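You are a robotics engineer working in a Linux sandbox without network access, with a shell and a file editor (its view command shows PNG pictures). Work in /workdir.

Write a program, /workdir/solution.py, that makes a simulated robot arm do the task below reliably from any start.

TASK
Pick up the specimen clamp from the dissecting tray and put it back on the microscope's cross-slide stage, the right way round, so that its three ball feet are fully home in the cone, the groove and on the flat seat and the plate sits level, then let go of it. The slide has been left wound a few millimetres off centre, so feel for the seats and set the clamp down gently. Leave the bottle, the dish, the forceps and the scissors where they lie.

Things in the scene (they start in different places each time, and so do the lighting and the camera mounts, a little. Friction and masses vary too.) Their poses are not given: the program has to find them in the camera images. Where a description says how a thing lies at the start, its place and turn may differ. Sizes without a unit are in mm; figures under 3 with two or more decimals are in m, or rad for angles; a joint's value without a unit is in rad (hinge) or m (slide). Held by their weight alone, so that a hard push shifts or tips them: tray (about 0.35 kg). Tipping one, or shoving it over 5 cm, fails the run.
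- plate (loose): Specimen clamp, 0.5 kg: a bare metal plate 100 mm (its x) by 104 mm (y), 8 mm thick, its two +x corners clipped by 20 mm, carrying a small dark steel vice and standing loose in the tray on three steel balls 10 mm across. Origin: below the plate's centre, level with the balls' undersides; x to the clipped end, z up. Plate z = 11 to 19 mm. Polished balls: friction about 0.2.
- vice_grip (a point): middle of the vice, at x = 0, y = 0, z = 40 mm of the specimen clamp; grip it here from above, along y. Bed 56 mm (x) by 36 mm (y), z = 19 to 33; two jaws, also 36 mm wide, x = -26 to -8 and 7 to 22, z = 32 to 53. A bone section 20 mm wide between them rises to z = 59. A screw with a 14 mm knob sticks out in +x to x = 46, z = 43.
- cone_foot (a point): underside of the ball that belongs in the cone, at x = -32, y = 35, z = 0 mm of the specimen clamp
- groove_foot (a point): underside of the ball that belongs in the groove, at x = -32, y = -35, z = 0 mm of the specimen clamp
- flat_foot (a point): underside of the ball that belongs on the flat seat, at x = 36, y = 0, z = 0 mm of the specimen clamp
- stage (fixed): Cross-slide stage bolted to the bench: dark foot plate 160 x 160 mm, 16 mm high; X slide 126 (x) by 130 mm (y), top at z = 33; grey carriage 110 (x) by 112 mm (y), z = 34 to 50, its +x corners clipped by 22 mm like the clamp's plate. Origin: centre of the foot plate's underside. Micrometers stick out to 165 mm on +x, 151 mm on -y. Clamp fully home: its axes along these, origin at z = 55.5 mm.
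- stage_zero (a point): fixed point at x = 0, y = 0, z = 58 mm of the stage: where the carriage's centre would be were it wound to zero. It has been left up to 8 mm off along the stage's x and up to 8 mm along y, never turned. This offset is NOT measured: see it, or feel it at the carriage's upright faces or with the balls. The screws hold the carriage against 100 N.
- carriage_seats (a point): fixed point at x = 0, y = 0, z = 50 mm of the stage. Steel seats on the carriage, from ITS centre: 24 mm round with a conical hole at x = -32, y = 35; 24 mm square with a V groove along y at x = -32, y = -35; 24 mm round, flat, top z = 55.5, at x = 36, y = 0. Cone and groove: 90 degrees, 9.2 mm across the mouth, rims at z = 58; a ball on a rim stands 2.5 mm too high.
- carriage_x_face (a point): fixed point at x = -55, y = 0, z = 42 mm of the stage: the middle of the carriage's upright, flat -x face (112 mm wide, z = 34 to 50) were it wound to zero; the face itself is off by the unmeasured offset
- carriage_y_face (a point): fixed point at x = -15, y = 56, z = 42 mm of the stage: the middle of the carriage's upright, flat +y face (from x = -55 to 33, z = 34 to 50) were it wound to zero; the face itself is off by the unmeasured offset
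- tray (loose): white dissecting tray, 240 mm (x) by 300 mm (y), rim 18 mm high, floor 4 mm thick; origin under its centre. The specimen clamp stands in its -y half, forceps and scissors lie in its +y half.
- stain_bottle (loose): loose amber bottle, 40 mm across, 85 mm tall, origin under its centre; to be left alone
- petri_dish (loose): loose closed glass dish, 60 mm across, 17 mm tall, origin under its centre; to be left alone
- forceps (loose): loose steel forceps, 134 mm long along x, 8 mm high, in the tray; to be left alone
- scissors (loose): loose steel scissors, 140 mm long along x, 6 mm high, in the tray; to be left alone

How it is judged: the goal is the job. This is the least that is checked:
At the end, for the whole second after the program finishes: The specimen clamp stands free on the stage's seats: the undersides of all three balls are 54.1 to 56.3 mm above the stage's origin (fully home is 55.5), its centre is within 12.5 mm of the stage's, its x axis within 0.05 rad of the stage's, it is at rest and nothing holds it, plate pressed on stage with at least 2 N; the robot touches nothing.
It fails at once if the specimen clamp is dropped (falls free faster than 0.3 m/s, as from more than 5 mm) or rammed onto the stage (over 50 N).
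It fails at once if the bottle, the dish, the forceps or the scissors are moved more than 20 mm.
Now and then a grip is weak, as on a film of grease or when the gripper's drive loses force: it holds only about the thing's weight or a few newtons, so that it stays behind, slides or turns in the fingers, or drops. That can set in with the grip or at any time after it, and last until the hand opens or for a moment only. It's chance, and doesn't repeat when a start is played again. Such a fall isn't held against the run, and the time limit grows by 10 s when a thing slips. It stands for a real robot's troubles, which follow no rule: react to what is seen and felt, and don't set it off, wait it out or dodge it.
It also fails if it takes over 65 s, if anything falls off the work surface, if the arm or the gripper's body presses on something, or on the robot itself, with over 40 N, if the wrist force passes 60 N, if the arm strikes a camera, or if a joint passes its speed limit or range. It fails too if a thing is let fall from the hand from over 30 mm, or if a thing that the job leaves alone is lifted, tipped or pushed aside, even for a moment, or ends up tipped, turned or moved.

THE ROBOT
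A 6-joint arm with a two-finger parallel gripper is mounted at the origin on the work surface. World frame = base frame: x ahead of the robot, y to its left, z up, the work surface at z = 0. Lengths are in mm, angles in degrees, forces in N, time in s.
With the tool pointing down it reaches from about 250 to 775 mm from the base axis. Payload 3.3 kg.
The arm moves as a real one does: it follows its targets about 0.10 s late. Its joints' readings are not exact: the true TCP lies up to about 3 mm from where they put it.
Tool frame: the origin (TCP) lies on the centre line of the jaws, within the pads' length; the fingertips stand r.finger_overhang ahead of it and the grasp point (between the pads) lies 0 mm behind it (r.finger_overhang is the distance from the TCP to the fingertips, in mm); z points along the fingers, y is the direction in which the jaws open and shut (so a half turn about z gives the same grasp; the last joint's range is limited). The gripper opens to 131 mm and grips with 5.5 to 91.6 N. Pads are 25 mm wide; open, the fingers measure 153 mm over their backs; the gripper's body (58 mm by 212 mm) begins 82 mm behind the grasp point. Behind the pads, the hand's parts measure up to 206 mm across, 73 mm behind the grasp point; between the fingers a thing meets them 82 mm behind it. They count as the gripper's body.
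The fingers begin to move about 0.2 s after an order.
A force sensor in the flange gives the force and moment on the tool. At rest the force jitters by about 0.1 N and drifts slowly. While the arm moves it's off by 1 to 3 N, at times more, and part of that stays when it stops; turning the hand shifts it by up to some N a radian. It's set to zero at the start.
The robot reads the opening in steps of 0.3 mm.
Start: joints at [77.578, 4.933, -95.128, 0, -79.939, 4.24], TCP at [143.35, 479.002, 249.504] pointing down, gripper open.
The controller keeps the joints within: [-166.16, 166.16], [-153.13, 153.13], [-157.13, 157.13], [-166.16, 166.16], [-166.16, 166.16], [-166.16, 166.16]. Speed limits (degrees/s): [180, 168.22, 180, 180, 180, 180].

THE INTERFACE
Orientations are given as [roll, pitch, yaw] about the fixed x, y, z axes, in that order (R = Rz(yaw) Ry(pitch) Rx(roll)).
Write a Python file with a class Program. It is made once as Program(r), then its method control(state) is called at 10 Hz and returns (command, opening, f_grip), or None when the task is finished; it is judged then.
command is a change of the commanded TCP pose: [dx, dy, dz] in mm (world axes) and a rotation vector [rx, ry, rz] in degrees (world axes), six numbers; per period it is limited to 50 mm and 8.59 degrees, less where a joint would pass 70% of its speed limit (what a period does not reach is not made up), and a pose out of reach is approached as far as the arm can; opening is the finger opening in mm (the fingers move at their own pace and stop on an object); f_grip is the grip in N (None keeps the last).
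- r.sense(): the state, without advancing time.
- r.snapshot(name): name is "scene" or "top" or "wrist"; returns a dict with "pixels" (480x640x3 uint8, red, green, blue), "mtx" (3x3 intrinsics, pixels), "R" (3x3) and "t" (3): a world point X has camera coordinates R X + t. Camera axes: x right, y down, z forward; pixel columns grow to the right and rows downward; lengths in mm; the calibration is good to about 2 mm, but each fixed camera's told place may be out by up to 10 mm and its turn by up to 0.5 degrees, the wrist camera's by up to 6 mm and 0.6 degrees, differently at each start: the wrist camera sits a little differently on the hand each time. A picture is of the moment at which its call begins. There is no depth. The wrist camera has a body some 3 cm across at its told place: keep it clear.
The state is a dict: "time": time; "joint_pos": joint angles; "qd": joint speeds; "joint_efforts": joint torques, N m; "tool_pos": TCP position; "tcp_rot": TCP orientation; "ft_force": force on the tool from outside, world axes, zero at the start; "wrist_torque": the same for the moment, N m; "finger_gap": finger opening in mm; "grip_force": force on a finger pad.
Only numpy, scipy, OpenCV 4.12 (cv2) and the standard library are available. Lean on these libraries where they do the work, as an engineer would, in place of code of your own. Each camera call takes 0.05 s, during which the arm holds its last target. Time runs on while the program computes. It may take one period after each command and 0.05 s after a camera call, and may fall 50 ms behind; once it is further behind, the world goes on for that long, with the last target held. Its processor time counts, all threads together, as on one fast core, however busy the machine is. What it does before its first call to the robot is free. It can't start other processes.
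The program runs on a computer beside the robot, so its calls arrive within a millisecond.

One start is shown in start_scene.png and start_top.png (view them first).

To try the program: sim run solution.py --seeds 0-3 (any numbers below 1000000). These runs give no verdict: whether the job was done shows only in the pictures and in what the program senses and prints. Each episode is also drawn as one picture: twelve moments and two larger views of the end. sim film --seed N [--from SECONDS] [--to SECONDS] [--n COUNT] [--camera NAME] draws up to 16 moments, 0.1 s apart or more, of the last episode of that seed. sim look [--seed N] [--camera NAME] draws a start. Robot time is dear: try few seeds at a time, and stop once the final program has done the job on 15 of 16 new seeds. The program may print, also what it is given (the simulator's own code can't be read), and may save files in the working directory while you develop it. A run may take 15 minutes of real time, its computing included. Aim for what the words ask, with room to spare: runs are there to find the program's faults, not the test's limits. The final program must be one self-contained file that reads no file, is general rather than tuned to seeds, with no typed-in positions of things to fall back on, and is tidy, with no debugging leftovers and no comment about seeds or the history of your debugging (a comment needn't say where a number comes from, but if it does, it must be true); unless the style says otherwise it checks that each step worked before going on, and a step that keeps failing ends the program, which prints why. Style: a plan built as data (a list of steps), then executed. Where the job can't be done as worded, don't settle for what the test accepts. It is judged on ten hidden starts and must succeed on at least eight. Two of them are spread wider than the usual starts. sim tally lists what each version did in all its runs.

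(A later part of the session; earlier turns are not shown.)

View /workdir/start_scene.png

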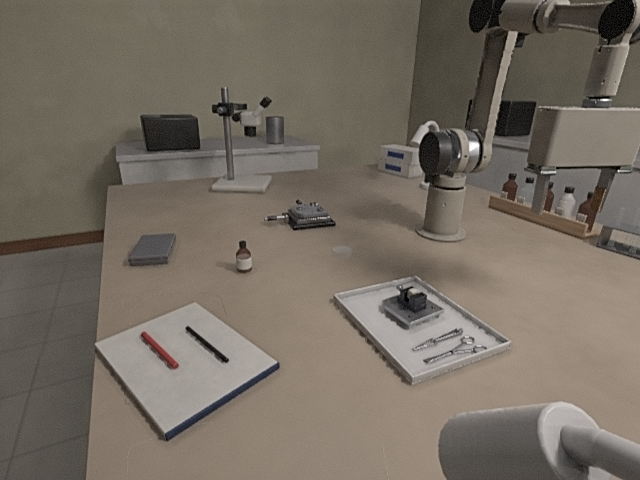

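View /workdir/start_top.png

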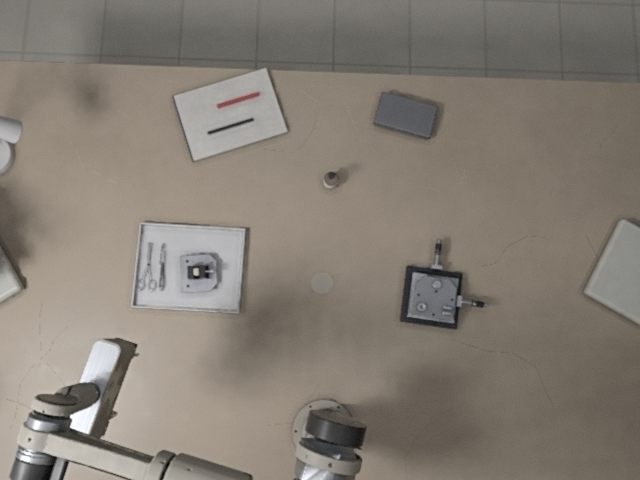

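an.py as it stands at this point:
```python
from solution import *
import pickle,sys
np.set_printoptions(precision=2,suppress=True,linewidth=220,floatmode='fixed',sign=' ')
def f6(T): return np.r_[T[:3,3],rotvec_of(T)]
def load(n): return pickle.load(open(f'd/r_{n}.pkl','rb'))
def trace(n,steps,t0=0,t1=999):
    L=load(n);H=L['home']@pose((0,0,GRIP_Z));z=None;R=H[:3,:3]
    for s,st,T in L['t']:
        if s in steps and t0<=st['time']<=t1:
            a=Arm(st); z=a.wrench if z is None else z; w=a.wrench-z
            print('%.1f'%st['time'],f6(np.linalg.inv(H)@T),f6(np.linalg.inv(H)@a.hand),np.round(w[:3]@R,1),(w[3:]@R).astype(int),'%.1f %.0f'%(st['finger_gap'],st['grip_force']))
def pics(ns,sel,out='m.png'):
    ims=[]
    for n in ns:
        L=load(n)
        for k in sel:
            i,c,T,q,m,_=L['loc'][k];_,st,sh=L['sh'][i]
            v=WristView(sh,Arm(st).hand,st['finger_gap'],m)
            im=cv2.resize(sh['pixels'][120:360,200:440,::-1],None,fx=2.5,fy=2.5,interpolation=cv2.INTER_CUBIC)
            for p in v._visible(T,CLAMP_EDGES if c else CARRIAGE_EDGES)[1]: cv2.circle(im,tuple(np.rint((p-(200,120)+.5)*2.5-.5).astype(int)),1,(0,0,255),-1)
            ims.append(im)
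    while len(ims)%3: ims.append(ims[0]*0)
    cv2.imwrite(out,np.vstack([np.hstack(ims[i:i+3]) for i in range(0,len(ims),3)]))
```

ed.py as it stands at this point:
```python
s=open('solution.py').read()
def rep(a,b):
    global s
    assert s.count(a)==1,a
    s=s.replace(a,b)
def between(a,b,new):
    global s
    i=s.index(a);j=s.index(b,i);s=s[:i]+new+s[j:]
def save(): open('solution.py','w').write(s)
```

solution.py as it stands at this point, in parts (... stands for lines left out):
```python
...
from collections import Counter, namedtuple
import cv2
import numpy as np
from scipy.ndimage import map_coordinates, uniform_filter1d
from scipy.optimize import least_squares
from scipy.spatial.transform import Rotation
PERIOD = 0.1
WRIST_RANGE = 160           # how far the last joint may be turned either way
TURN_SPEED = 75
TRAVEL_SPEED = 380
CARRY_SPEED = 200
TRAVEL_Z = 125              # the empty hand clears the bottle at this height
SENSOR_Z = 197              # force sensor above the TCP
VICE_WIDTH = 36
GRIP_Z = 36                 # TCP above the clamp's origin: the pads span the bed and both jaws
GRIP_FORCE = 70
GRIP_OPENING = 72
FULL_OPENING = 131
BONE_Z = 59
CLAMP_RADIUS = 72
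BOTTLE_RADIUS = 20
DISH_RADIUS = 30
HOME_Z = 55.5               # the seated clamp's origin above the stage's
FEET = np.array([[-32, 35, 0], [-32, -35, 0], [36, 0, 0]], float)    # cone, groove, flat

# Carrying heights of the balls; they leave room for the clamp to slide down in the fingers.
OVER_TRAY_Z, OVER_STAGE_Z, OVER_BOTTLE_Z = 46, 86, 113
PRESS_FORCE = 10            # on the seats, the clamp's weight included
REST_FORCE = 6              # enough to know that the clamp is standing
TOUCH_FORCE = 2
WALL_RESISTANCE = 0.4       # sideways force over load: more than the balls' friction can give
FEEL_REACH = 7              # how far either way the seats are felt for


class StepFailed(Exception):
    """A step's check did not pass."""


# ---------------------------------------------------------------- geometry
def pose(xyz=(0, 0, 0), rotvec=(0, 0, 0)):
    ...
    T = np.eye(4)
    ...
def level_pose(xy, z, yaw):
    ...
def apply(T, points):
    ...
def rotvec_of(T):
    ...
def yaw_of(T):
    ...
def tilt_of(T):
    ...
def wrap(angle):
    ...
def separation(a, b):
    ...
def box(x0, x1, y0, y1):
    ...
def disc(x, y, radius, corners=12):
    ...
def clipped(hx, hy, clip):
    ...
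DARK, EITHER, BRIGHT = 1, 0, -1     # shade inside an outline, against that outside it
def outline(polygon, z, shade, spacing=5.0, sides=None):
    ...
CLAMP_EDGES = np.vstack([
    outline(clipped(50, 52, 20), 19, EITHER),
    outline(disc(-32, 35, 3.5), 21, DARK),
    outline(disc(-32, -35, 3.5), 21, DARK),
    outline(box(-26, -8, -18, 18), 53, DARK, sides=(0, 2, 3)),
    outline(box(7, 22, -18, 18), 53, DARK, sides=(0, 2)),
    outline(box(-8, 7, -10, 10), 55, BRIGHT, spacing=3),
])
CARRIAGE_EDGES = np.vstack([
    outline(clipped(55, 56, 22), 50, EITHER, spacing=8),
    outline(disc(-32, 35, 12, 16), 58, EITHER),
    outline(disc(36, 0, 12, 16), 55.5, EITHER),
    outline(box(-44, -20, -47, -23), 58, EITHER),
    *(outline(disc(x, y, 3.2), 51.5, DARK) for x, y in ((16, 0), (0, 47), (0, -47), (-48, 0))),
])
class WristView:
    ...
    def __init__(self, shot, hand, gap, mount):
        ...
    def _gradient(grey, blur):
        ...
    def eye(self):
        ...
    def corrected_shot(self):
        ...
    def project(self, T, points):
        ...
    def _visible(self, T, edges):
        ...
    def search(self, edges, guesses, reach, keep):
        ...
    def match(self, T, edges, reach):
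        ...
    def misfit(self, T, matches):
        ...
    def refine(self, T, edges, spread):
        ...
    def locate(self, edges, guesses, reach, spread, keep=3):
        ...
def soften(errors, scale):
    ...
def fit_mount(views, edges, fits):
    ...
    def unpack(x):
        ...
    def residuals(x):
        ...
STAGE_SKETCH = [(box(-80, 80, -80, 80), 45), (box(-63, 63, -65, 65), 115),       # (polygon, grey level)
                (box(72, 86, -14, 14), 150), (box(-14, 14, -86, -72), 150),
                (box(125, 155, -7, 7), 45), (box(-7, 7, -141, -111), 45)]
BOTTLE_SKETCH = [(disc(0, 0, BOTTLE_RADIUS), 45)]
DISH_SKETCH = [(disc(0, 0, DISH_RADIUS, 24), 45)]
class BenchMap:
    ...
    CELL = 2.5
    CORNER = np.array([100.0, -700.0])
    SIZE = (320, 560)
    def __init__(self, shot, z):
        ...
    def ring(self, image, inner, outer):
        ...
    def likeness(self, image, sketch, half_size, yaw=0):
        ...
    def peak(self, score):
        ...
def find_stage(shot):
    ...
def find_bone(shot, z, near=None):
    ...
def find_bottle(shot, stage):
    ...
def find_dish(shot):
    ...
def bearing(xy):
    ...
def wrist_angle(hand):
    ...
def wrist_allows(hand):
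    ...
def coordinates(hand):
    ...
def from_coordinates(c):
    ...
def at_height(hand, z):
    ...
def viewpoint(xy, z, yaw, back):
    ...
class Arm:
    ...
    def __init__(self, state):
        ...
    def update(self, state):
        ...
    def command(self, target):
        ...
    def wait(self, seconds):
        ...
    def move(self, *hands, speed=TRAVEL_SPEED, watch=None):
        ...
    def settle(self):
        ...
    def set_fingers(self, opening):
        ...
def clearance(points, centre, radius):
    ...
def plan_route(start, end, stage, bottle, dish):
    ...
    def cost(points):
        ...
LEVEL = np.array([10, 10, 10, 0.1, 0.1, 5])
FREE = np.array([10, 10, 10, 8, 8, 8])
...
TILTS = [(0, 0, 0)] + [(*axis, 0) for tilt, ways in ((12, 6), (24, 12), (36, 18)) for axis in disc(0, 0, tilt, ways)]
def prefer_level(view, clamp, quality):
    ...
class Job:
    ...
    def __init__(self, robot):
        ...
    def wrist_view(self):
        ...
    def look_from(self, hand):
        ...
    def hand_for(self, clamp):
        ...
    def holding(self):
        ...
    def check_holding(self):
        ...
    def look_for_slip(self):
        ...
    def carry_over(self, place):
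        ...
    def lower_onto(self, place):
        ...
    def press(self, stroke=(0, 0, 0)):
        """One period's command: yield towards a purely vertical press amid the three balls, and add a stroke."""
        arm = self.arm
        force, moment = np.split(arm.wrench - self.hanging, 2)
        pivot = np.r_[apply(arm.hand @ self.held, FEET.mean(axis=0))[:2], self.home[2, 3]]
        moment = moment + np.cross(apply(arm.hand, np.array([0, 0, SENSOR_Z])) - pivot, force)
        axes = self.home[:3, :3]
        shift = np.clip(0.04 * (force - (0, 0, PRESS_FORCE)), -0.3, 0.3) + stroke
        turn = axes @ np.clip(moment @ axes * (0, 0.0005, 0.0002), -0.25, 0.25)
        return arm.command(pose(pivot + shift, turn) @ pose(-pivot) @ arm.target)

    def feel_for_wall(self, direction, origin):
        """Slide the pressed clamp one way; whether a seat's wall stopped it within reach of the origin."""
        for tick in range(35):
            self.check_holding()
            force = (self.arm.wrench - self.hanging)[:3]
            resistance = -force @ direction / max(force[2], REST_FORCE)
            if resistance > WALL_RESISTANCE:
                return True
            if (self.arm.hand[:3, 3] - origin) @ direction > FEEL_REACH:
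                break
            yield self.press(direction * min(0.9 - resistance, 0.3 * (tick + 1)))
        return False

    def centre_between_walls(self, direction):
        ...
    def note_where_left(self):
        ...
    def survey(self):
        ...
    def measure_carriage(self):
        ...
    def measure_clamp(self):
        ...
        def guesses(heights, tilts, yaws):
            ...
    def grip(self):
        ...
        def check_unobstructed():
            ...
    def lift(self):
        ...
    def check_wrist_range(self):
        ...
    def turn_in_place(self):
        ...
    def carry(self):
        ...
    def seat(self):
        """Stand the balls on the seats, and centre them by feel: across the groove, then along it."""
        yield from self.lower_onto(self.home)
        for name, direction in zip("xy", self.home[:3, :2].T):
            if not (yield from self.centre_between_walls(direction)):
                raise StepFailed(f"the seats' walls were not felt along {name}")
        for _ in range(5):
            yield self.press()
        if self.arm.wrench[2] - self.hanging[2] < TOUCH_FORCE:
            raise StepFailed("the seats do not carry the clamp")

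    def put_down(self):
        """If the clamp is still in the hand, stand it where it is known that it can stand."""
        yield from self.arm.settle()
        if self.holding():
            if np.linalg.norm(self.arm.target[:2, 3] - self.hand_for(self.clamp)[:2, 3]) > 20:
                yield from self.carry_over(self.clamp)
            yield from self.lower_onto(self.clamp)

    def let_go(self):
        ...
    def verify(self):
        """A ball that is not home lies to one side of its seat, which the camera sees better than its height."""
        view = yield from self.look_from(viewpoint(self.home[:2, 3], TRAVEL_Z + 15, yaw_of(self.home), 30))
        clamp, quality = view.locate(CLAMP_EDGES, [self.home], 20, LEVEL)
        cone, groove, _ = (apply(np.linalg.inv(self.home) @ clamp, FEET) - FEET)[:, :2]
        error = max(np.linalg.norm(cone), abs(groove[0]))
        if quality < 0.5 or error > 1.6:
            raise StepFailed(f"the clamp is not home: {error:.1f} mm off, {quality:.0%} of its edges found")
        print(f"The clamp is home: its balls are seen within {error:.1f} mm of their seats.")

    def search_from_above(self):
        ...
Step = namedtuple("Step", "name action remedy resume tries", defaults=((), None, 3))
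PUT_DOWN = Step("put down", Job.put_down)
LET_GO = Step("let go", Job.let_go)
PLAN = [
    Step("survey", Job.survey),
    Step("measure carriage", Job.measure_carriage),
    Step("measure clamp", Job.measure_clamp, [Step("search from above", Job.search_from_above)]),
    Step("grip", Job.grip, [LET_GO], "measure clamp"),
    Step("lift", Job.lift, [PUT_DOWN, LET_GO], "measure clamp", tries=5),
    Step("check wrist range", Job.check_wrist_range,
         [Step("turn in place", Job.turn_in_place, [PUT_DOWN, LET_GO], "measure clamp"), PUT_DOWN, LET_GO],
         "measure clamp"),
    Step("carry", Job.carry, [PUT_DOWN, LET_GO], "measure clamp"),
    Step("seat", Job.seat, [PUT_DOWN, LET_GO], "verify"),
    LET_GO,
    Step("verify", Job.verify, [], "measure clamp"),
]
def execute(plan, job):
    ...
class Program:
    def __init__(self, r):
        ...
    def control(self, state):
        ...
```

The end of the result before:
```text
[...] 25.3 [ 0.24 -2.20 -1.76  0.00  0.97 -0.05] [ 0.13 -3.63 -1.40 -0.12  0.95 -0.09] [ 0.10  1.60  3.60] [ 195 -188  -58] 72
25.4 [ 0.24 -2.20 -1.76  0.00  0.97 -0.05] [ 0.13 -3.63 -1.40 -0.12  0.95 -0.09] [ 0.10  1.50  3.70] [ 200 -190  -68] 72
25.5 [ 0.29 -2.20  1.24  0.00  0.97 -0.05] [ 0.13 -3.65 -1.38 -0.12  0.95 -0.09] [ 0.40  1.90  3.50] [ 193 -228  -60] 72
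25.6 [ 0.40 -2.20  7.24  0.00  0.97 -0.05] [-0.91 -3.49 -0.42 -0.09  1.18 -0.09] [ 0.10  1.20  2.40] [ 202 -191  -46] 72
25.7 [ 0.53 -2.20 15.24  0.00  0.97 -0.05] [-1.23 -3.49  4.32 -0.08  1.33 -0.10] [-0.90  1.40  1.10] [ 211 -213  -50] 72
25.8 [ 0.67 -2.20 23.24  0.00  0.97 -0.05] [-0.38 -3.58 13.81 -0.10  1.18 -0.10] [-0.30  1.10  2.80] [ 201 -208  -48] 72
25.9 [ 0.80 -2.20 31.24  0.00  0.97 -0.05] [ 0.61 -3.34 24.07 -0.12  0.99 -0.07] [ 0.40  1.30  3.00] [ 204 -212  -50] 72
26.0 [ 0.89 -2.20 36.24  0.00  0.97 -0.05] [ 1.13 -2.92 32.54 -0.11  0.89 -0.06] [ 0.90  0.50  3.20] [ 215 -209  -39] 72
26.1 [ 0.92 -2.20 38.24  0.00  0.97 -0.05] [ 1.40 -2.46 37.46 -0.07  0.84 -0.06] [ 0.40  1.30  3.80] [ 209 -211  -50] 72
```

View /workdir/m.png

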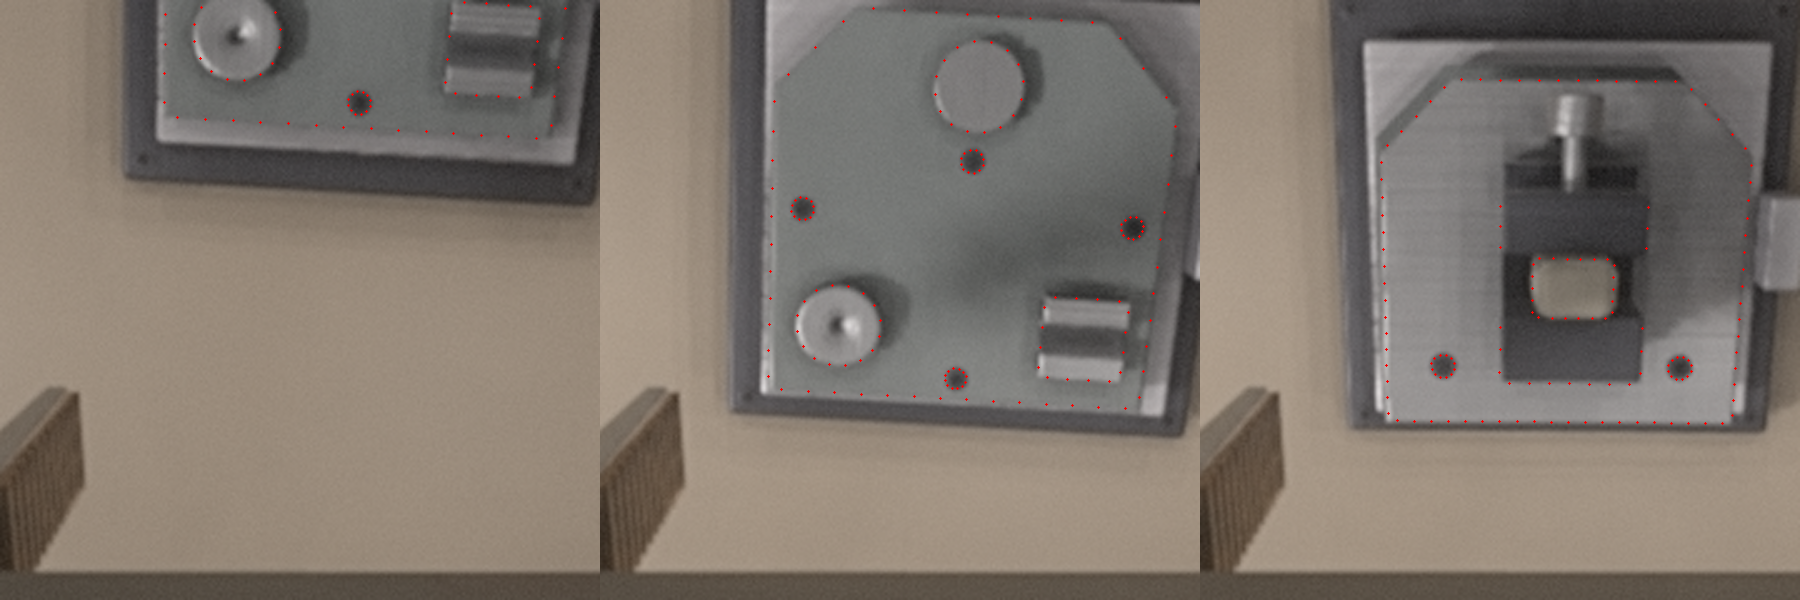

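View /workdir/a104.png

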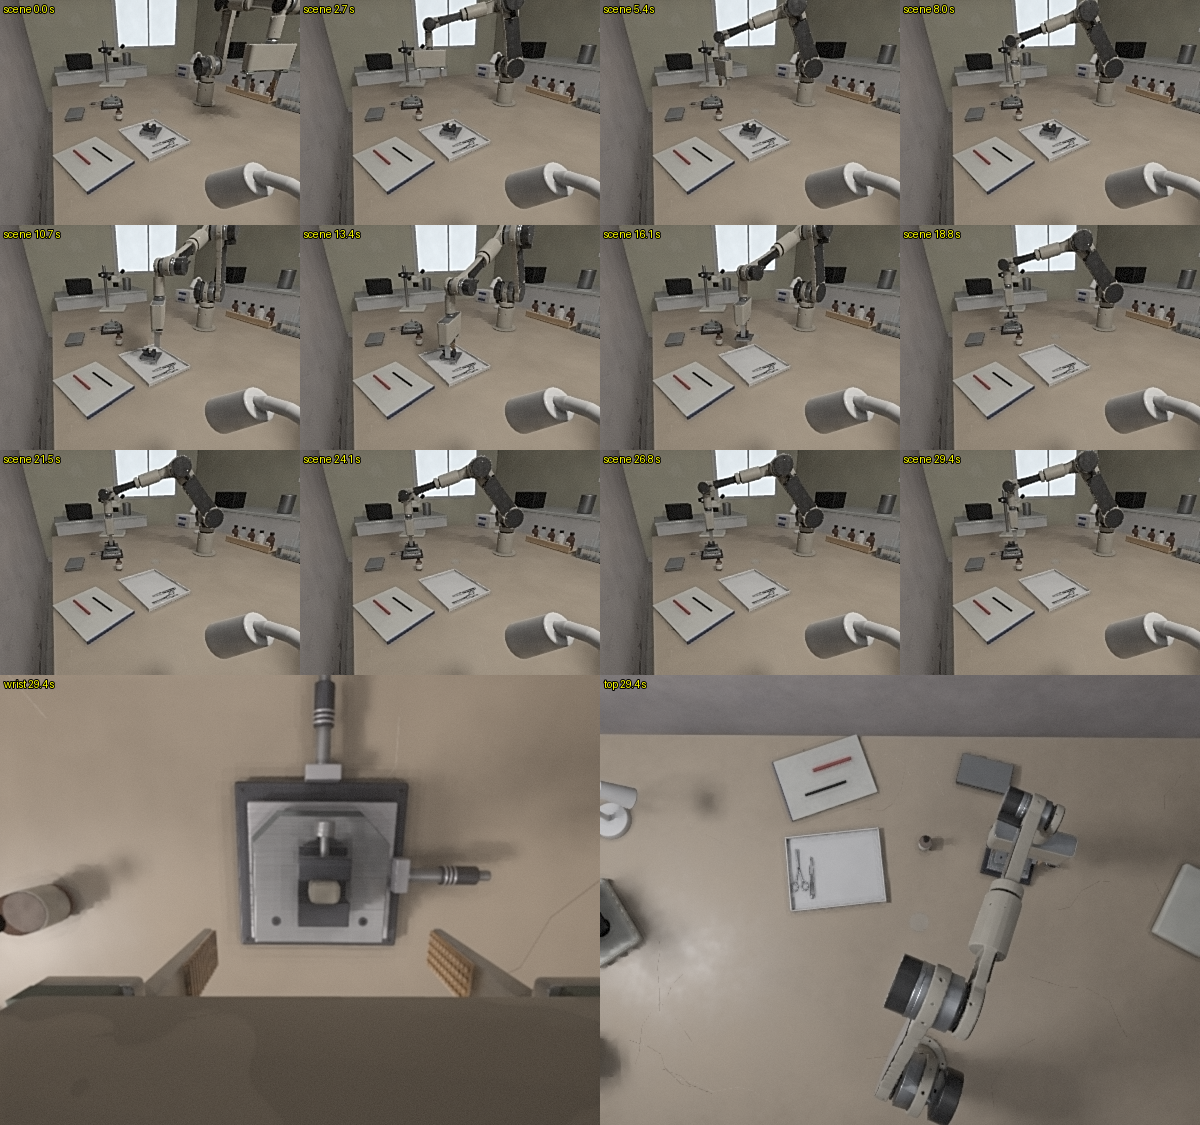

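```bash
cd /workdir; cat > t6.py <<'E'
from an import *
import glob,os
FOOT=outline(box(-80,80,-80,80),16,DARK)
for f in sorted(glob.glob('d/r_*'),key=os.path.getmtime):
    L=pickle.load(open(f,'rb'))
    if L['loc'][-1][5]!='verify': continue
    H=L['home'];iH=np.linalg.inv(H);o=[]
    for k in (2,-1):
        i,c,T,q,m,_=L['loc'][k];_,st,sh=L['sh'][i];v=WristView(sh,Arm(st).hand,st['finger_gap'],L['mount'])
        F,q=v.locate(FOOT,[H@pose((0,0,-55.5))],16,np.array([10,10,.05,.02,.02,.05]));o.append((iH@F)[:2,3])
        if k==2: C=(iH@v.locate(CARRIAGE_EDGES,[H@pose((0,0,-55.5))],4,LEVEL)[0])[:2,3]
    S=[Arm(st) for s,st,_ in L['t'] if s=='seat'];z=np.array([apply(iH@a.hand@L['held'],FEET)[0,2] for a in S]);w=(S[-1].wrench-S[1].wrench)[:3]@H[:3,:3]
    e=(apply(iH@T,FEET)-FEET)[0,:2]
    print(f,'cone err',e,'foot shift',o[1]-o[0],'carr',C,'ref err',e-(o[1]-o[0])-C,'climb %.2f'%(z[-1]-z.min()),'F',w)
E
python3 t6.py
```

```text
d/r_87492.pkl cone err [ 0.42  0.01] foot shift [-5.00 -2.49] carr [-0.01  0.04] ref err [ 5.43  2.45] climb 0.17 F [-2.38  1.74  8.73]
d/r_60568.pkl cone err [ 0.32  0.35] foot shift [ 0.16  0.11] carr [ 0.24  0.10] ref err [-0.08  0.14] climb 0.16 F [-1.56 -0.49 11.37]
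d/r_67284.pkl cone err [ 0.31 -0.07] foot shift [-0.12 -0.01] carr [ 0.04  0.08] ref err [ 0.39 -0.14] climb 0.51 F [-4.56  2.25 12.86]
d/r_71413.pkl cone err [-0.19 -0.71] foot shift [ 0.59  0.52] carr [-0.11 -0.06] ref err [-0.67 -1.17] climb 0.22 F [-4.16  2.27 10.65]
d/r_60187.pkl cone err [-0.08 -0.17] foot shift [ 0.13  0.18] carr [-0.10  0.10] ref err [-0.11 -0.45] climb 0.06 F [ 5.32  2.40  5.65]
d/r_43344.pkl cone err [ 0.29 -0.13] foot shift [ 2.10 -1.95] carr [ 0.00  0.03] ref err [-1.82  1.79] climb 0.53 F [-2.03  3.52 14.14]
d/r_43569.pkl cone err [ 0.20 -0.49] foot shift [ 0.05  4.07] carr [-0.04  0.01] ref err [ 0.19 -4.56] climb 0.29 F [  0.48   0.09  12.99]
d/r_51090.pkl cone err [-0.16 -0.43] foot shift [ 0.11  0.06] carr [-0.13  0.04] ref err [-0.14 -0.53] climb 0.32 F [-2.08  1.05 10.12]
d/r_79497.pkl cone err [ 0.37  0.21] foot shift [ 2.30 -2.22] carr [ 0.03  0.06] ref err [-1.96  2.37] climb 0.28 F [ 1.13  0.90  9.11]
d/r_76071.pkl cone err [ 0.18  0.02] foot shift [ 1.30  0.16] carr [ 0.07  0.08] ref err [-1.19 -0.22] climb 0.37 F [-5.02  4.39  9.84]
d/r_54678.pkl cone err [ 0.34 -1.45] foot shift [ 0.21  0.70] carr [-0.15  0.01] ref err [ 0.28 -2.16] climb 1.17 F [-0.87  5.08 11.69]
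```

```bash
cd /workdir; python3 - <<'E'
from ed import *
rep("np.clip(0.04 * (force - (0, 0, PRESS_FORCE)), -0.3, 0.3) + stroke","np.clip((force - (0, 0, PRESS_FORCE)) * (0.07, 0.07, 0.04), -YIELD_STEP, YIELD_STEP) + stroke")
rep("FEEL_REACH = 7 ","YIELD_STEP = np.array([0.5, 0.5, 0.22])     # the most that the hand yields in one period\nFEEL_REACH = 7 ")
rep("WALL_RESISTANCE = 0.4       # sideways force over load: more than the balls' friction can give\n","WALL_RESISTANCE = 0.4       # sideways force over load: more than the balls' friction can give\nHOME_RESISTANCE = 0.2       # and less than a ball part way up a wall gives\n")
rep("            yield self.press(direction * min(0.9 - resistance, 0.3 * (tick + 1)))\n        return False\n",'''            pace = min(1 - resistance, 0.3 * (tick + 1)) * np.clip(force[2] / REST_FORCE, 0, 1)
            yield self.press(direction * pace)
        return False

    def relax(self, periods):
        """Press until the seats carry the load without pushing sideways; whether they came to in time."""
        calm = 0
        for _ in range(periods):
            yield self.press()
            self.check_holding()
            force = (self.arm.wrench - self.hanging)[:3]
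            loaded = REST_FORCE < force[2] < 2 * PRESS_FORCE
            calm = calm + 1 if loaded and np.linalg.norm(force[:2]) < HOME_RESISTANCE * force[2] else 0
            if calm == 3:
                return True
        return False
''')
between("        for name, direction in zip","    def put_down",'''        felt = True
        for direction in self.home[:3, :2].T:
            yield from self.relax(6)
            felt = felt and (yield from self.centre_between_walls(direction))
        if not (yield from self.relax(30)):
            raise StepFailed("the balls did not settle to the bottom of their seats")
        if not felt:
            raise StepFailed("the seats' walls were not felt")

''')
rep("error > 1.6","error > 1.0")
save()
E
cat solution.py harness.txt > dev.py; for s in 104 4 5; do sim run dev.py --seeds $s | grep -v 'loc q' | grep -A9 -E 'ran| seat$' | grep -vE 'measure|survey|bottle|grip$|lift|check|carry$'; done; python3 t6.py | tail -3 | sed 's/foot.*climb/climb/';python3 -c "
from an import *
trace(54678,['seat'],21.5,32)" | cut -c1-105
```

```text
seed 104: ran (33.65 s, 0.35 s of it while the program computed)
  peaks (forces smoothed over 0.04 s; joint_speed as a share of its limit): {'wrist_N': 14.5, 'joint_speed': 0.43}
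  printed:
       slipped False
    18.5 seat
       peak load 20 at [-0.06  0.2  -1.67 -0.05  0.16  0.22]
    30.1 let go
    31.5 verify
    The clamp is home: its balls are seen within 0.2 mm of their seats.
    end d/r_54678.pkl mount [-0.03  2.38  1.23  0.12  0.03  0.43] max j6 104
seed 104 drawn, picture: /workdir/pics/film_29_104.png
1 run
seed 4: ran (31.38 s, 0.38 s of it while the program computed)
  peaks (forces smoothed over 0.04 s; joint_speed as a share of its limit): {'wrist_N': 22.43, 'joint_speed': 0.44}
  printed:
       slipped False
    18.3 seat
       peak load 28 at [-0.25 -0.13 -1.54 -0.01 -0.11 -0.06]
    27.1 let go
    28.5 verify
    The clamp is home: its balls are seen within 0.7 mm of their seats.
    end d/r_71413.pkl mount [ 1.48 -2.25  5.09  0.08 -0.15  0.09] max j6 95
seed 4 drawn, picture: /workdir/pics/film_30_4.png
1 run
seed 5: ran (33.29 s, 0.29 s of it while the program computed)
  peaks (forces smoothed over 0.04 s; joint_speed as a share of its limit): {'wrist_N': 18.73, 'joint_speed': 0.44}
  printed:
       slipped False
    18.2 seat
       peak load 23 at [ 0.47 -0.05 -0.69 -0.09 -0.28  0.02]
    29.7 let go
    31.1 verify
    The clamp is home: its balls are seen within 0.4 mm of their seats.
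    end d/r_67284.pkl mount [ 2.39 -3.99  2.01  0.3   0.05  0.67] max j6 109
seed 5 drawn, picture: /workdir/pics/film_31_5.png
1 run
d/r_54678.pkl cone err [-0.07 -0.18] climb 0.29 F [-0.13 -0.77 11.12]
d/r_71413.pkl cone err [-0.18 -0.63] climb 0.29 F [ 0.57 -1.12 11.72]
d/r_67284.pkl cone err [ 0.12 -0.12] climb 0.04 F [-0.07 -1.41 10.69]
21.5 [-0.00 -0.00  0.66 -0.00 -0.00 -0.00] [ 0.03  0.04  1.47  0.01 -0.06 -0.03] [ 0.00  0.00  0.00] [ 0 
21.6 [-0.00 -0.00  0.21 -0.00 -0.00 -0.00] [ 0.01  0.04  1.00  0.01 -0.05 -0.02] [ 0.40 -0.40  0.50] [-5 
21.7 [ 0.00  0.00 -0.24 -0.00 -0.00 -0.00] [ 0.01  0.05  0.56  0.01 -0.05 -0.02] [ 0.30 -0.30  0.50] [-12
21.8 [ 0.00  0.00 -0.69 -0.00 -0.00 -0.00] [ 0.04  0.06  0.09  0.01 -0.06 -0.02] [ 0.50 -0.30  0.70] [-9 
21.9 [ 0.00  0.00 -1.14 -0.00 -0.00 -0.00] [ 0.05  0.21 -0.35  0.01 -0.05 -0.01] [ 1.00 -0.60  0.60] [ 0 
22.0 [ 0.00  0.00 -1.59 -0.00 -0.00 -0.00] [ 0.11  0.37 -0.76  0.01 -0.06  0.00] [ 0.40 -0.20  0.80] [-4 
22.1 [ 0.00  0.00 -2.04 -0.00 -0.00 -0.00] [ 0.10  0.40 -1.15  0.01 -0.06  0.01] [ 0.00 -1.30  2.00] [-15
22.2 [ 0.00  0.00 -2.19 -0.00 -0.00 -0.00] [ 0.09  0.39 -1.33  0.01 -0.05  0.01] [-0.70 -1.70  3.50] [-21
22.3 [ 0.00  0.00 -2.34 -0.00 -0.00 -0.00] [ 0.14  0.39 -1.35  0.01 -0.06  0.01] [-0.80 -1.50  4.70] [-28
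22.4 [ 0.00  0.00 -2.49 -0.00 -0.00 -0.00] [ 0.12  0.35 -1.45  0.01 -0.06  0.01] [-1.40 -2.00  5.90] [-36
22.5 [ 0.00  0.00 -2.64 -0.00 -0.00 -0.00] [ 0.09  0.33 -1.55 -0.00 -0.06  0.01] [-1.70 -1.90  7.20] [-30
22.6 [-0.06 -0.14 -2.77 -0.00  0.11  0.01] [ 0.09  0.21 -1.66 -0.02 -0.05  0.01] [-2.70 -1.30 12.00] [-25
22.7 [-0.23 -0.24 -2.70 -0.00  0.14  0.02] [ 0.02  0.08 -1.86 -0.04 -0.03  0.02] [-3.10 -0.90 18.30] [-44
22.8 [-0.44 -0.30 -2.48 -0.00  0.18  0.03] [ 0.03  0.10 -1.86 -0.04 -0.03  0.02] [-3.30 -1.10 18.20] [-87
22.9 [-0.66 -0.38 -2.27 -0.00  0.20  0.03] [ 0.04  0.09 -1.84 -0.04 -0.03  0.02] [-3.00 -1.30 18.40] [-87
23.0 [-0.54 -0.48 -2.06 -0.00  0.26  0.04] [ 0.04  0.07 -1.84 -0.04 -0.03  0.02] [-3.20 -1.20 18.60] [-82
23.1 [-0.15 -0.57 -1.84 -0.00  0.29  0.05] [ 0.02  0.09 -1.85 -0.03 -0.01  0.02] [-3.00 -1.10 17.20] [-11
23.2 [ 0.47 -0.65 -1.63 -0.00  0.32  0.06] [ 0.10  0.10 -1.83 -0.03  0.08  0.03] [-4.20 -0.90 17.20] [ -8
23.3 [ 0.92 -0.71 -1.41 -0.00  0.33  0.06] [ 0.16  0.10 -1.85 -0.01  0.19  0.04] [-6.60 -0.50 17.60] [ -4
23.4 [ 1.01 -0.75 -1.17 -0.00  0.23  0.07] [ 0.20  0.07 -1.85 -0.01  0.24  0.05] [-7.50 -0.50 17.70] [ -2
23.5 [ 0.15 -0.79 -0.93 -0.00  0.14  0.08] [ 0.20  0.07 -1.86 -0.01  0.24  0.06] [-7.20 -0.30 17.80] [ -1
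23.6 [-1.00 -0.82 -0.70 -0.00  0.07  0.08] [ 0.11  0.06 -1.88 -0.01  0.23  0.08] [-3.10 -1.10 20.00] [-13
23.7 [-2.17 -0.90 -0.47 -0.00 -0.00  0.08] [-0.04  0.10 -1.89 -0.03  0.06  0.10] [ 0.80 -2.10 17.00] [-36
23.8 [-3.04 -1.06 -0.26 -0.00  0.06  0.07] [-0.27  0.07 -1.78 -0.06 -0.12  0.10] [ 4.90 -3.10 13.10] [-53
23.9 [-3.29 -1.29 -0.14 -0.00  0.14  0.03] [-0.43  0.04 -1.72 -0.07 -0.17  0.10] [ 6.80 -3.90 11.20] [ -5
24.0 [-2.06 -1.58 -0.10 -0.00  0.22 -0.01] [-0.39  0.06 -1.68 -0.07 -0.17  0.10] [ 7.00 -3.50 11.00] [ -5
24.1 [-0.79 -1.83 -0.07 -0.00  0.32 -0.05] [-0.36  0.05 -1.58 -0.06 -0.12  0.10] [ 3.60 -3.00  5.20] [-47
24.2 [ 0.18 -2.05 -0.27 -0.00  0.34 -0.07] [-0.40  0.11 -1.51 -0.03  0.16  0.11] [ 2.40 -1.90  2.50] [-18
24.3 [ 0.36 -2.19 -0.49  0.00  0.37 -0.08] [-0.17  0.07 -1.53 -0.00  0.35  0.10] [ 0.00 -1.00  3.80] [-53
24.4 [ 0.33 -2.27 -0.71  0.00  0.33 -0.08] [ 0.04  0.03 -1.48  0.00  0.39  0.11] [ 0.40  0.20  2.40] [115
24.5 [ 0.36 -2.26 -0.93 -0.00  0.34 -0.07] [-0.04 -0.54 -1.46  0.00  0.39  0.06] [ 0.90  0.80  2.50] [168
24.6 [ 0.44 -2.21 -1.15 -0.00  0.38 -0.06] [ 0.08 -0.96 -1.31  0.00  0.37  0.02] [ 0.40  1.50  1.80] [441
24.7 [ 0.50 -2.12 -1.38 -0.00  0.44 -0.07] [ 0.36 -1.32 -0.91  0.00  0.35 -0.01] [ 0.50  1.00  1.40] [375
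24.8 [ 0.59 -2.06 -1.62 -0.00  0.54 -0.07] [ 0.43 -1.48 -0.96  0.01  0.42 -0.04] [ 0.10  1.70  2.30] [528
24.9 [ 0.64 -1.83 -1.86 -0.00  0.63 -0.07] [ 0.55 -1.51 -1.08  0.02  0.51 -0.06] [-0.50  1.40  3.70] [568
25.0 [ 0.67 -1.36 -2.09 -0.00  0.74 -0.07] [ 0.62 -1.54 -1.18  0.03  0.60 -0.09] [-1.20  2.20  5.20] [ 64
25.1 [ 0.62 -0.43 -2.30 -0.00  0.80 -0.06] [ 0.69 -1.52 -1.25  0.04  0.67 -0.15] [-1.90  2.30  7.00] [ 72
25.2 [ 0.49  0.93 -2.42 -0.00  0.82 -0.05] [ 0.69 -1.56 -1.30  0.04  0.70 -0.23] [-1.80  2.90  7.90] [ 82
25.3 [ 0.36  2.47 -2.51 -0.00  0.82 -0.04] [ 0.77 -1.18 -1.32  0.03  0.70 -0.30] [-1.80 -0.10  5.70] [115
25.4 [ 0.18  3.38 -2.66 -0.00  0.73 -0.04] [ 0.98 -0.01 -1.29 -0.03  0.71 -0.24] [-1.00 -1.60  4.50] [-30
25.5 [ 0.08  3.81 -2.87 -0.00  0.68 -0.04] [ 0.71  0.60 -1.59 -0.15  0.76 -0.13] [-0.80 -4.50 18.70] [-83
25.6 [-0.04  4.24 -2.64 -0.00  0.59 -0.01] [ 0.69  0.66 -1.56 -0.22  0.71 -0.11] [-0.70 -5.90 17.60] [-11
25.7 [-0.13  4.49 -2.41 -0.00  0.54  0.01] [ 0.63  0.74 -1.57 -0.24  0.62 -0.10] [ 0.20 -6.80 15.30] [-13
25.8 [-0.13  3.71 -2.20 -0.00  0.51  0.03] [ 0.56  0.74 -1.51 -0.25  0.56 -0.09] [ 0.90 -6.70 13.80] [-13
25.9 [-0.08  2.63 -2.04 -0.00  0.51  0.06] [ 0.54  0.76 -1.53 -0.25  0.56 -0.08] [ 0.90 -6.80 13.40] [-13
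26.0 [-0.01  1.26 -1.91 -0.00  0.53  0.08] [ 0.53  0.78 -1.53 -0.24  0.56  0.03] [ 0.60 -6.50 13.40] [-12
26.1 [ 0.05 -0.40 -1.78 -0.00  0.56  0.10] [ 0.51  0.80 -1.53 -0.24  0.56  0.15] [ 0.00 -5.70 12.60] [-11
26.2 [ 0.04 -2.26 -1.67 -0.00  0.55  0.10] [ 0.44  0.56 -1.58 -0.22  0.57  0.26] [-0.30  0.40 10.60] [ 17
26.3 [ 0.01 -3.21 -1.65 -0.00  0.54  0.12] [ 0.30  0.08 -1.69 -0.16  0.56  0.32] [-0.70  2.50  9.80] [477
26.4 [-0.11 -3.80 -1.64 -0.00  0.44  0.12] [ 0.18 -0.48 -1.71 -0.03  0.54  0.27] [-0.20  5.00 13.40] [122
26.5 [-0.19 -4.09 -1.49 -0.00  0.33  0.11] [ 0.14 -0.61 -1.73  0.04  0.53  0.24] [-0.10  6.10 15.20] [156
26.6 [-0.29 -4.28 -1.25 -0.00  0.20  0.09] [ 0.16 -0.82 -1.63  0.05  0.49  0.25] [-0.70  5.80 10.90] [151
26.7 [-0.36 -3.01 -1.21 -0.00  0.17  0.07] [ 0.11 -0.85 -1.63  0.06  0.39  0.23] [  0.00   5.50  10.60] [
26.8 [-0.36 -1.76 -1.19 -0.00  0.18  0.06] [ 0.04 -0.86 -1.61  0.05  0.33  0.20] [ 1.20  4.70  9.50] [128
26.9 [-0.24 -0.56 -1.22 -0.00  0.24  0.04] [-0.01 -0.87 -1.59  0.04  0.29  0.09] [ 1.10  3.60  9.60] [104
27.0 [-0.14  0.56 -1.24 -0.00  0.28  0.03] [-0.10 -0.86 -1.58  0.04  0.27 -0.04] [ 1.90  2.90  7.30] [ 88
27.1 [ 0.01  1.63 -1.35 -0.00  0.32  0.02] [-0.23 -0.67 -1.60  0.03  0.28 -0.12] [ 1.20  0.50  5.40] [ 22
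27.2 [ 0.10  1.65 -1.54 -0.00  0.33  0.01] [-0.23 -0.05 -1.69  0.02  0.30 -0.13] [ 1.20 -2.10  5.30] [-50
27.3 [ 0.16  1.50 -1.72 -0.00  0.30  0.00] [-0.19  0.09 -1.67 -0.03  0.31 -0.10] [ 0.60 -2.90  5.40] [-64
27.4 [ 0.16  1.29 -1.89 -0.00  0.24  0.01] [-0.12  0.22 -1.60 -0.04  0.29 -0.08] [ 0.80 -4.00  5.10] [-82
27.5 [ 0.19  1.00 -2.08 -0.00  0.22  0.01] [-0.15  0.30 -1.61 -0.05  0.23 -0.07] [ 1.00 -4.50  5.40] [-97
27.6 [ 0.28  0.68 -2.27 -0.00  0.26  0.03] [-0.13  0.34 -1.59 -0.05  0.21 -0.07] [ 0.70 -4.60  5.60] [-98
27.7 [ 0.34  0.35 -2.46 -0.00  0.30  0.04] [-0.12  0.31 -1.58 -0.05  0.21 -0.03] [ 1.10 -4.30  5.20] [-90
27.8 [ 0.44  0.05 -2.65 -0.00  0.34  0.05] [-0.12  0.28 -1.57 -0.05  0.21  0.01] [ 1.60 -4.10  5.40] [-81
27.9 [ 0.58 -0.25 -2.85 -0.00  0.39  0.06] [-0.05  0.32 -1.53 -0.05  0.20  0.06] [ 0.20 -2.90  2.70] [-56
28.0 [ 0.61 -0.45 -3.08 -0.00  0.45  0.07] [ 0.34  0.33 -1.54 -0.05  0.22  0.09] [-2.80 -1.30  6.50] [-24
28.1 [ 0.43 -0.55 -3.22 -0.00  0.48  0.08] [ 0.40  0.30 -1.64 -0.03  0.34  0.11] [-4.50 -1.30 10.10] [-17
28.2 [ 0.13 -0.66 -3.22 -0.00  0.51  0.07] [ 0.45  0.27 -1.61 -0.03  0.38  0.11] [-5.40 -1.10 11.40] [-15
28.3 [-0.28 -0.74 -3.16 -0.00  0.47  0.07] [ 0.44  0.29 -1.65 -0.03  0.38  0.12] [-5.30 -1.00 11.60] [-15
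28.4 [-0.67 -0.82 -3.09 -0.00  0.44  0.06] [ 0.45  0.29 -1.64 -0.03  0.38  0.13] [-5.00 -1.10 11.50] [-15
28.5 [-1.03 -0.90 -3.03 -0.00  0.44  0.05] [ 0.45  0.28 -1.64 -0.03  0.38  0.13] [-5.30 -1.10 11.40] [-16
28.6 [-1.43 -0.99 -2.96 -0.00  0.39  0.04] [ 0.41  0.29 -1.67 -0.03  0.38  0.14] [-2.90 -1.70 14.90] [-26
28.7 [-1.66 -1.11 -2.76 -0.00  0.34  0.04] [ 0.28  0.28 -1.72 -0.03  0.37  0.15] [-1.20 -2.50 14.10] [-49
28.8 [-1.80 -1.29 -2.58 -0.00  0.25  0.03] [ 0.23  0.30 -1.70 -0.04  0.29  0.17] [-0.40 -3.00 12.90] [-55
28.9 [-1.87 -1.51 -2.46 -0.00  0.21  0.03] [ 0.09  0.27 -1.73 -0.05  0.22  0.18] [ 0.30 -3.10 11.80] [-62
29.0 [-1.87 -1.74 -2.38 -0.00  0.19  0.02] [ 0.07  0.30 -1.68 -0.05  0.18  0.20] [ 0.40 -3.10 11.20] [-64
29.1 [-1.85 -1.97 -2.33 -0.00  0.18  0.01] [ 0.05  0.30 -1.72 -0.06  0.17  0.21] [ 0.40 -3.10 11.30] [-63
29.2 [-1.82 -2.20 -2.28 -0.00  0.18 -0.00] [ 0.07  0.33 -1.68 -0.06  0.16  0.22] [ 0.40 -3.00 11.30] [-62
29.3 [-1.79 -2.42 -2.23 -0.00  0.20 -0.02] [ 0.05  0.29 -1.70 -0.06  0.17  0.22] [ 0.40 -3.10 11.30] [-62
29.4 [-1.76 -2.64 -2.18 -0.00  0.20 -0.03] [ 0.05  0.30 -1.73 -0.06  0.17  0.22] [ 0.30 -3.00 11.20] [-62
29.5 [-1.75 -2.86 -2.13 -0.00  0.20 -0.04] [ 0.06  0.33 -1.74 -0.06  0.17  0.23] [ 0.50 -3.10 11.20] [-62
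29.6 [-1.71 -3.09 -2.08 -0.00  0.22 -0.06] [ 0.07  0.31 -1.69 -0.06  0.16  0.23] [ 0.50 -3.40 11.00] [-61
29.7 [-1.67 -3.34 -2.05 -0.00  0.25 -0.08] [ 0.07  0.29 -1.70 -0.05  0.16  0.22] [ 0.20 -2.90 11.00] [-62
29.8 [-1.66 -3.55 -2.00 -0.00  0.25 -0.09] [ 0.08  0.29 -1.68 -0.06  0.16  0.23] [ 0.20 -3.10 11.10] [-61
29.9 [-1.66 -3.77 -1.96 -0.00  0.25 -0.11] [ 0.05  0.31 -1.67 -0.05  0.16  0.23] [ 0.50 -2.00 11.20] [-39
30.0 [-1.62 -3.92 -1.91 -0.00  0.27 -0.12] [ 0.03  0.22 -1.72 -0.05  0.17  0.22] [ 0.20 -0.80 11.20] [-12
30.1 [-1.61 -3.99 -1.87 -0.00  0.28 -0.13] [ 0.04  0.23 -1.67 -0.05  0.16  0.22] [-0.20 -0.70 11.10] [-71
```

```bash
cd /workdir; sed -i 's/self.relax(30)/self.relax(45)/' solution.py; sim run solution.py --seeds 200-207 | grep -v -e drawn -e printed
```

```text
seed 200: ran (35.06 s, 0.26 s of it while the program computed)
  peaks (forces smoothed over 0.04 s; joint_speed as a share of its limit): {'wrist_N': 21.99, 'joint_speed': 0.45}
    The clamp is home: its balls are seen within 0.3 mm of their seats.
seed 201: ran (31.83 s, 0.33 s of it while the program computed)
  peaks (forces smoothed over 0.04 s; joint_speed as a share of its limit): {'wrist_N': 23.92, 'joint_speed': 0.41}
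    The clamp is home: its balls are seen within 0.2 mm of their seats.
seed 202: ran (31.69 s, 0.29 s of it while the program computed)
  peaks (forces smoothed over 0.04 s; joint_speed as a share of its limit): {'wrist_N': 15.68, 'joint_speed': 0.49}
    The clamp is home: its balls are seen within 0.5 mm of their seats.
seed 203: ran (30.86 s, 0.26 s of it while the program computed)
  peaks (forces smoothed over 0.04 s; joint_speed as a share of its limit): {'wrist_N': 23.6, 'joint_speed': 0.45}
    The clamp is home: its balls are seen within 0.5 mm of their seats.
seed 204: ran (28.22 s, 0.23 s of it while the program computed)
  peaks (forces smoothed over 0.04 s; joint_speed as a share of its limit): {'wrist_N': 18.53, 'joint_speed': 0.45}
    The clamp is home: its balls are seen within 0.3 mm of their seats.
seed 205: ran (43.95 s, 0.35 s of it while the program computed)
  peaks (forces smoothed over 0.04 s; joint_speed as a share of its limit): {'wrist_N': 22.27, 'joint_speed': 0.44}
    Step 'check wrist range' failed: held this way round, the wrist cannot turn the clamp to suit the stage. Recovering.
    The clamp is home: its balls are seen within 0.3 mm of their seats.
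seed 206: ran (29.16 s, 0.26 s of it while the program computed)
  peaks (forces smoothed over 0.04 s; joint_speed as a share of its limit): {'wrist_N': 13.52, 'joint_speed': 0.44}
    The clamp is home: its balls are seen within 0.3 mm of their seats.
seed 207: ran (33.22 s, 0.32 s of it while the program computed)
  peaks (forces smoothed over 0.04 s; joint_speed as a share of its limit): {'wrist_N': 18.95, 'joint_speed': 0.44}
    The clamp is home: its balls are seen within 0.3 mm of their seats.
8 run
```

```bash
cd /workdir; sim run solution.py --seeds 208-215 | grep -v -e drawn -e printed; sim tally; python3 -c "
import cv2,glob,numpy as np
I=[cv2.imread(glob.glob(f'pics/film_*_{s}.png')[-1])[700:1000,120:520] for s in range(200,216)]
cv2.imwrite('m.png',np.vstack([np.hstack(I[i:i+4]) for i in range(0,16,4)]))"
```

View /workdir/m.png

```text
seed 208: ran (41.46 s, 0.36 s of it while the program computed)
  peaks (forces smoothed over 0.04 s; joint_speed as a share of its limit): {'wrist_N': 21.55, 'joint_speed': 0.44}
    Step 'check wrist range' failed: held this way round, the wrist cannot turn the clamp to suit the stage. Recovering.
    The clamp is home: its balls are seen within 0.5 mm of their seats.
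seed 209: ran (36.38 s, 0.28 s of it while the program computed)
  peaks (forces smoothed over 0.04 s; joint_speed as a share of its limit): {'wrist_N': 14.54, 'joint_speed': 0.45}
    The clamp is home: its balls are seen within 0.6 mm of their seats.
seed 210: ran (34.39 s, 0.29 s of it while the program computed)
  peaks (forces smoothed over 0.04 s; joint_speed as a share of its limit): {'wrist_N': 19.74, 'joint_speed': 0.43}
    The clamp is home: its balls are seen within 0.3 mm of their seats.
seed 211: ran (32.29 s, 0.29 s of it while the program computed)
  peaks (forces smoothed over 0.04 s; joint_speed as a share of its limit): {'wrist_N': 14.15, 'joint_speed': 0.41}
    The clamp is home: its balls are seen within 0.3 mm of their seats.
seed 212: ran (35.43 s, 0.33 s of it while the program computed)
  peaks (forces smoothed over 0.04 s; joint_speed as a share of its limit): {'wrist_N': 22.4, 'joint_speed': 0.49}
    The clamp is home: its balls are seen within 0.5 mm of their seats.
seed 213: ran (31.22 s, 0.33 s of it while the program computed)
  peaks (forces smoothed over 0.04 s; joint_speed as a share of its limit): {'wrist_N': 15.94, 'joint_speed': 0.45}
    The clamp is home: its balls are seen within 0.3 mm of their seats.
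seed 214: ran (31.38 s, 0.28 s of it while the program computed)
  peaks (forces smoothed over 0.04 s; joint_speed as a share of its limit): {'wrist_N': 21.52, 'joint_speed': 0.44}
    The clamp is home: its balls are seen within 0.4 mm of their seats.
seed 215: ran (31.53 s, 0.23 s of it while the program computed)
  peaks (forces smoothed over 0.04 s; joint_speed as a share of its limit): {'wrist_N': 22.32, 'joint_speed': 0.42}
    The clamp is home: its balls are seen within 0.5 mm of their seats.
8 run
versions 1-7: 11 runs
version 8, dev.py: 2 runs, on seeds 4-5; peak wrist force 27 N, highest fall 0 mm, largest shift of a thing to be left alone 0 mm
version 9, dev_off.py: 1 runs, on seeds 19; peak wrist force 8 N, highest fall 0 mm, largest shift of a thing to be left alone 0 mm
version 10, dev_drop.py: 1 runs, on seeds 6; peak wrist force 26 N, highest fall 24 mm, largest shift of a thing to be left alone 0 mm
version 11, dev_drop.py: 1 runs, on seeds 10; peak wrist force 28 N, highest fall 49 mm, largest shift of a thing to be left alone 0 mm
version 12, dev_drop.py: 1 runs, on seeds 12; peak wrist force 6 N, highest fall 24 mm, largest shift of a thing to be left alone 0 mm
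version 13, dev_drop.py: 1 runs, on seeds 14; peak wrist force 14 N, highest fall 21 mm, largest shift of a thing to be left alone 0 mm
version 14, dev.py: 2 runs, on seeds 16-17; peak wrist force 21 N, highest fall 0 mm, largest shift of a thing to be left alone 0 mm
version 15, dev_off.py: 1 runs, on seeds 15; peak wrist force 26 N, highest fall 0 mm, largest shift of a thing to be left alone 0 mm
version 16, solution.py: 6 runs, on seeds 100-105; peak wrist force 24 N, highest fall 0 mm, largest shift of a thing to be left alone 0 mm
version 17, dev.py: 1 runs, on seeds 104; peak wrist force 19 N, highest fall 0 mm, largest shift of a thing to be left alone 0 mm
version 18, dev.py: 3 runs, on seeds 4-5,104; peak wrist force 22 N, highest fall 0 mm, largest shift of a thing to be left alone 0 mm
version 19, solution.py as it stands: 16 runs, on seeds 200-215; peak wrist force 24 N, highest fall 0 mm, largest shift of a thing to be left alone 0 mm
```

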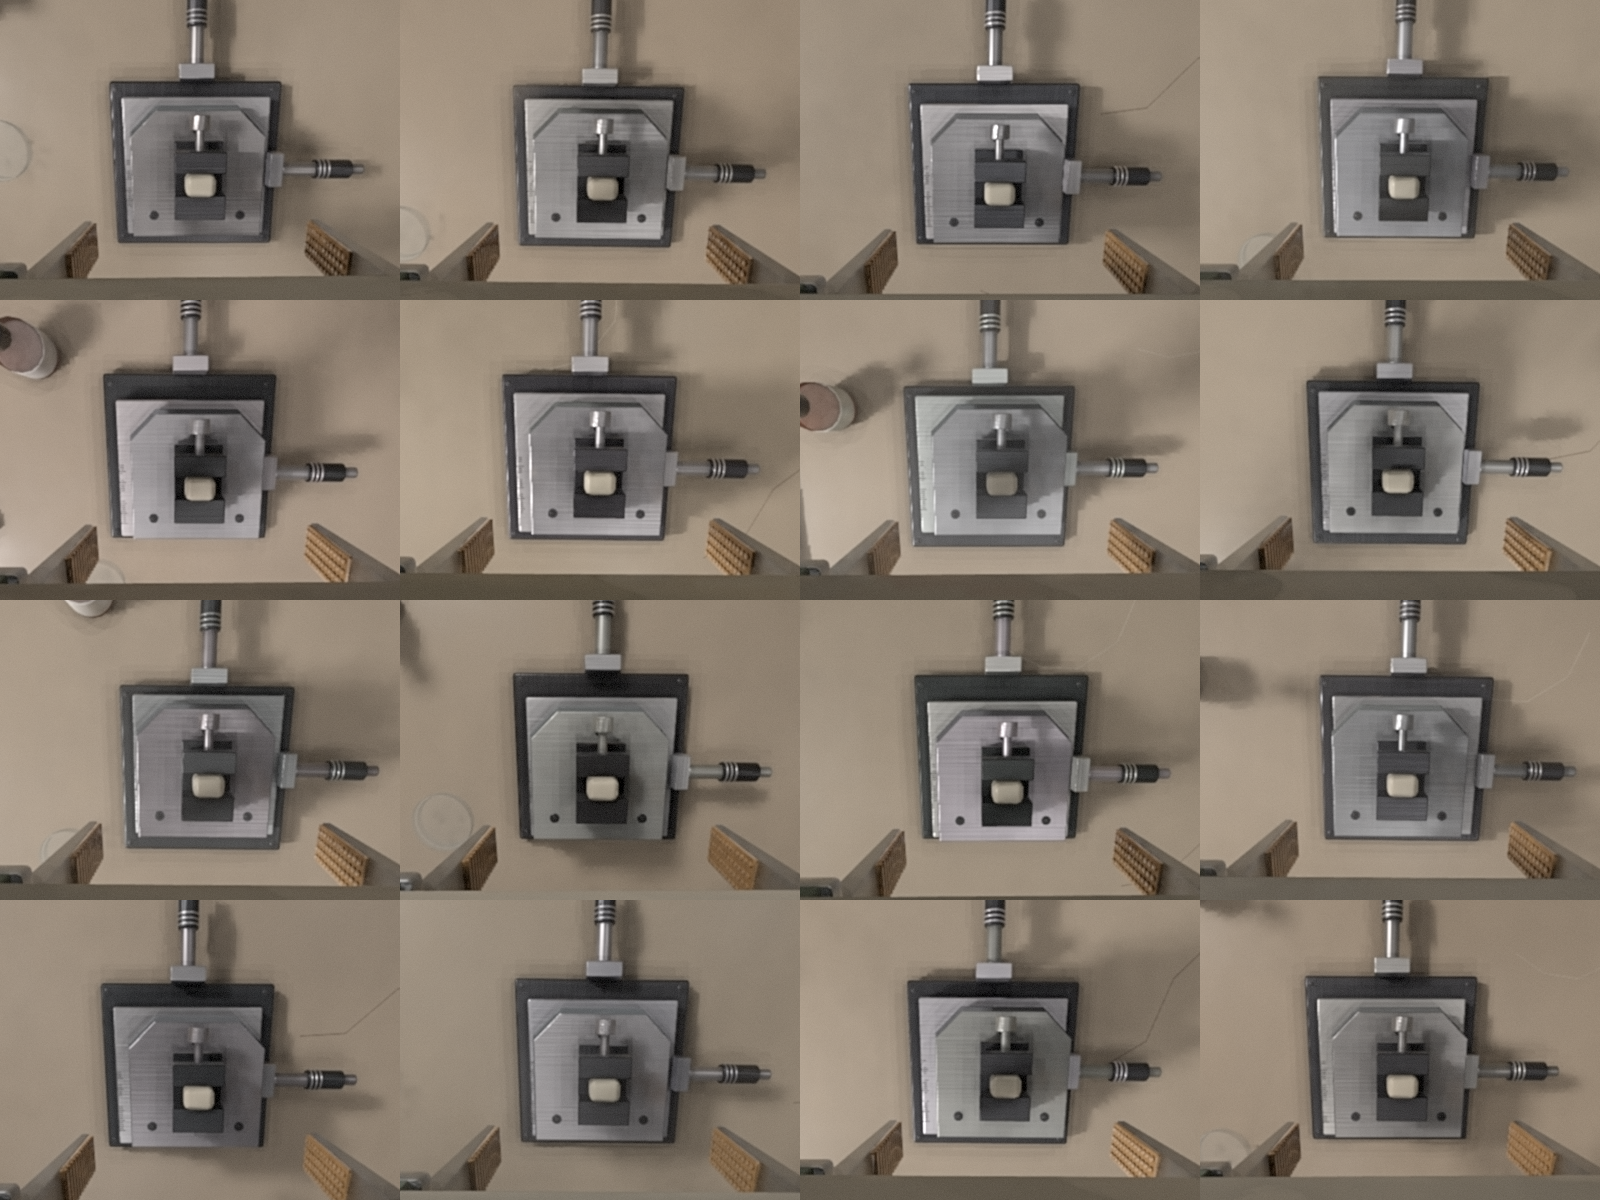

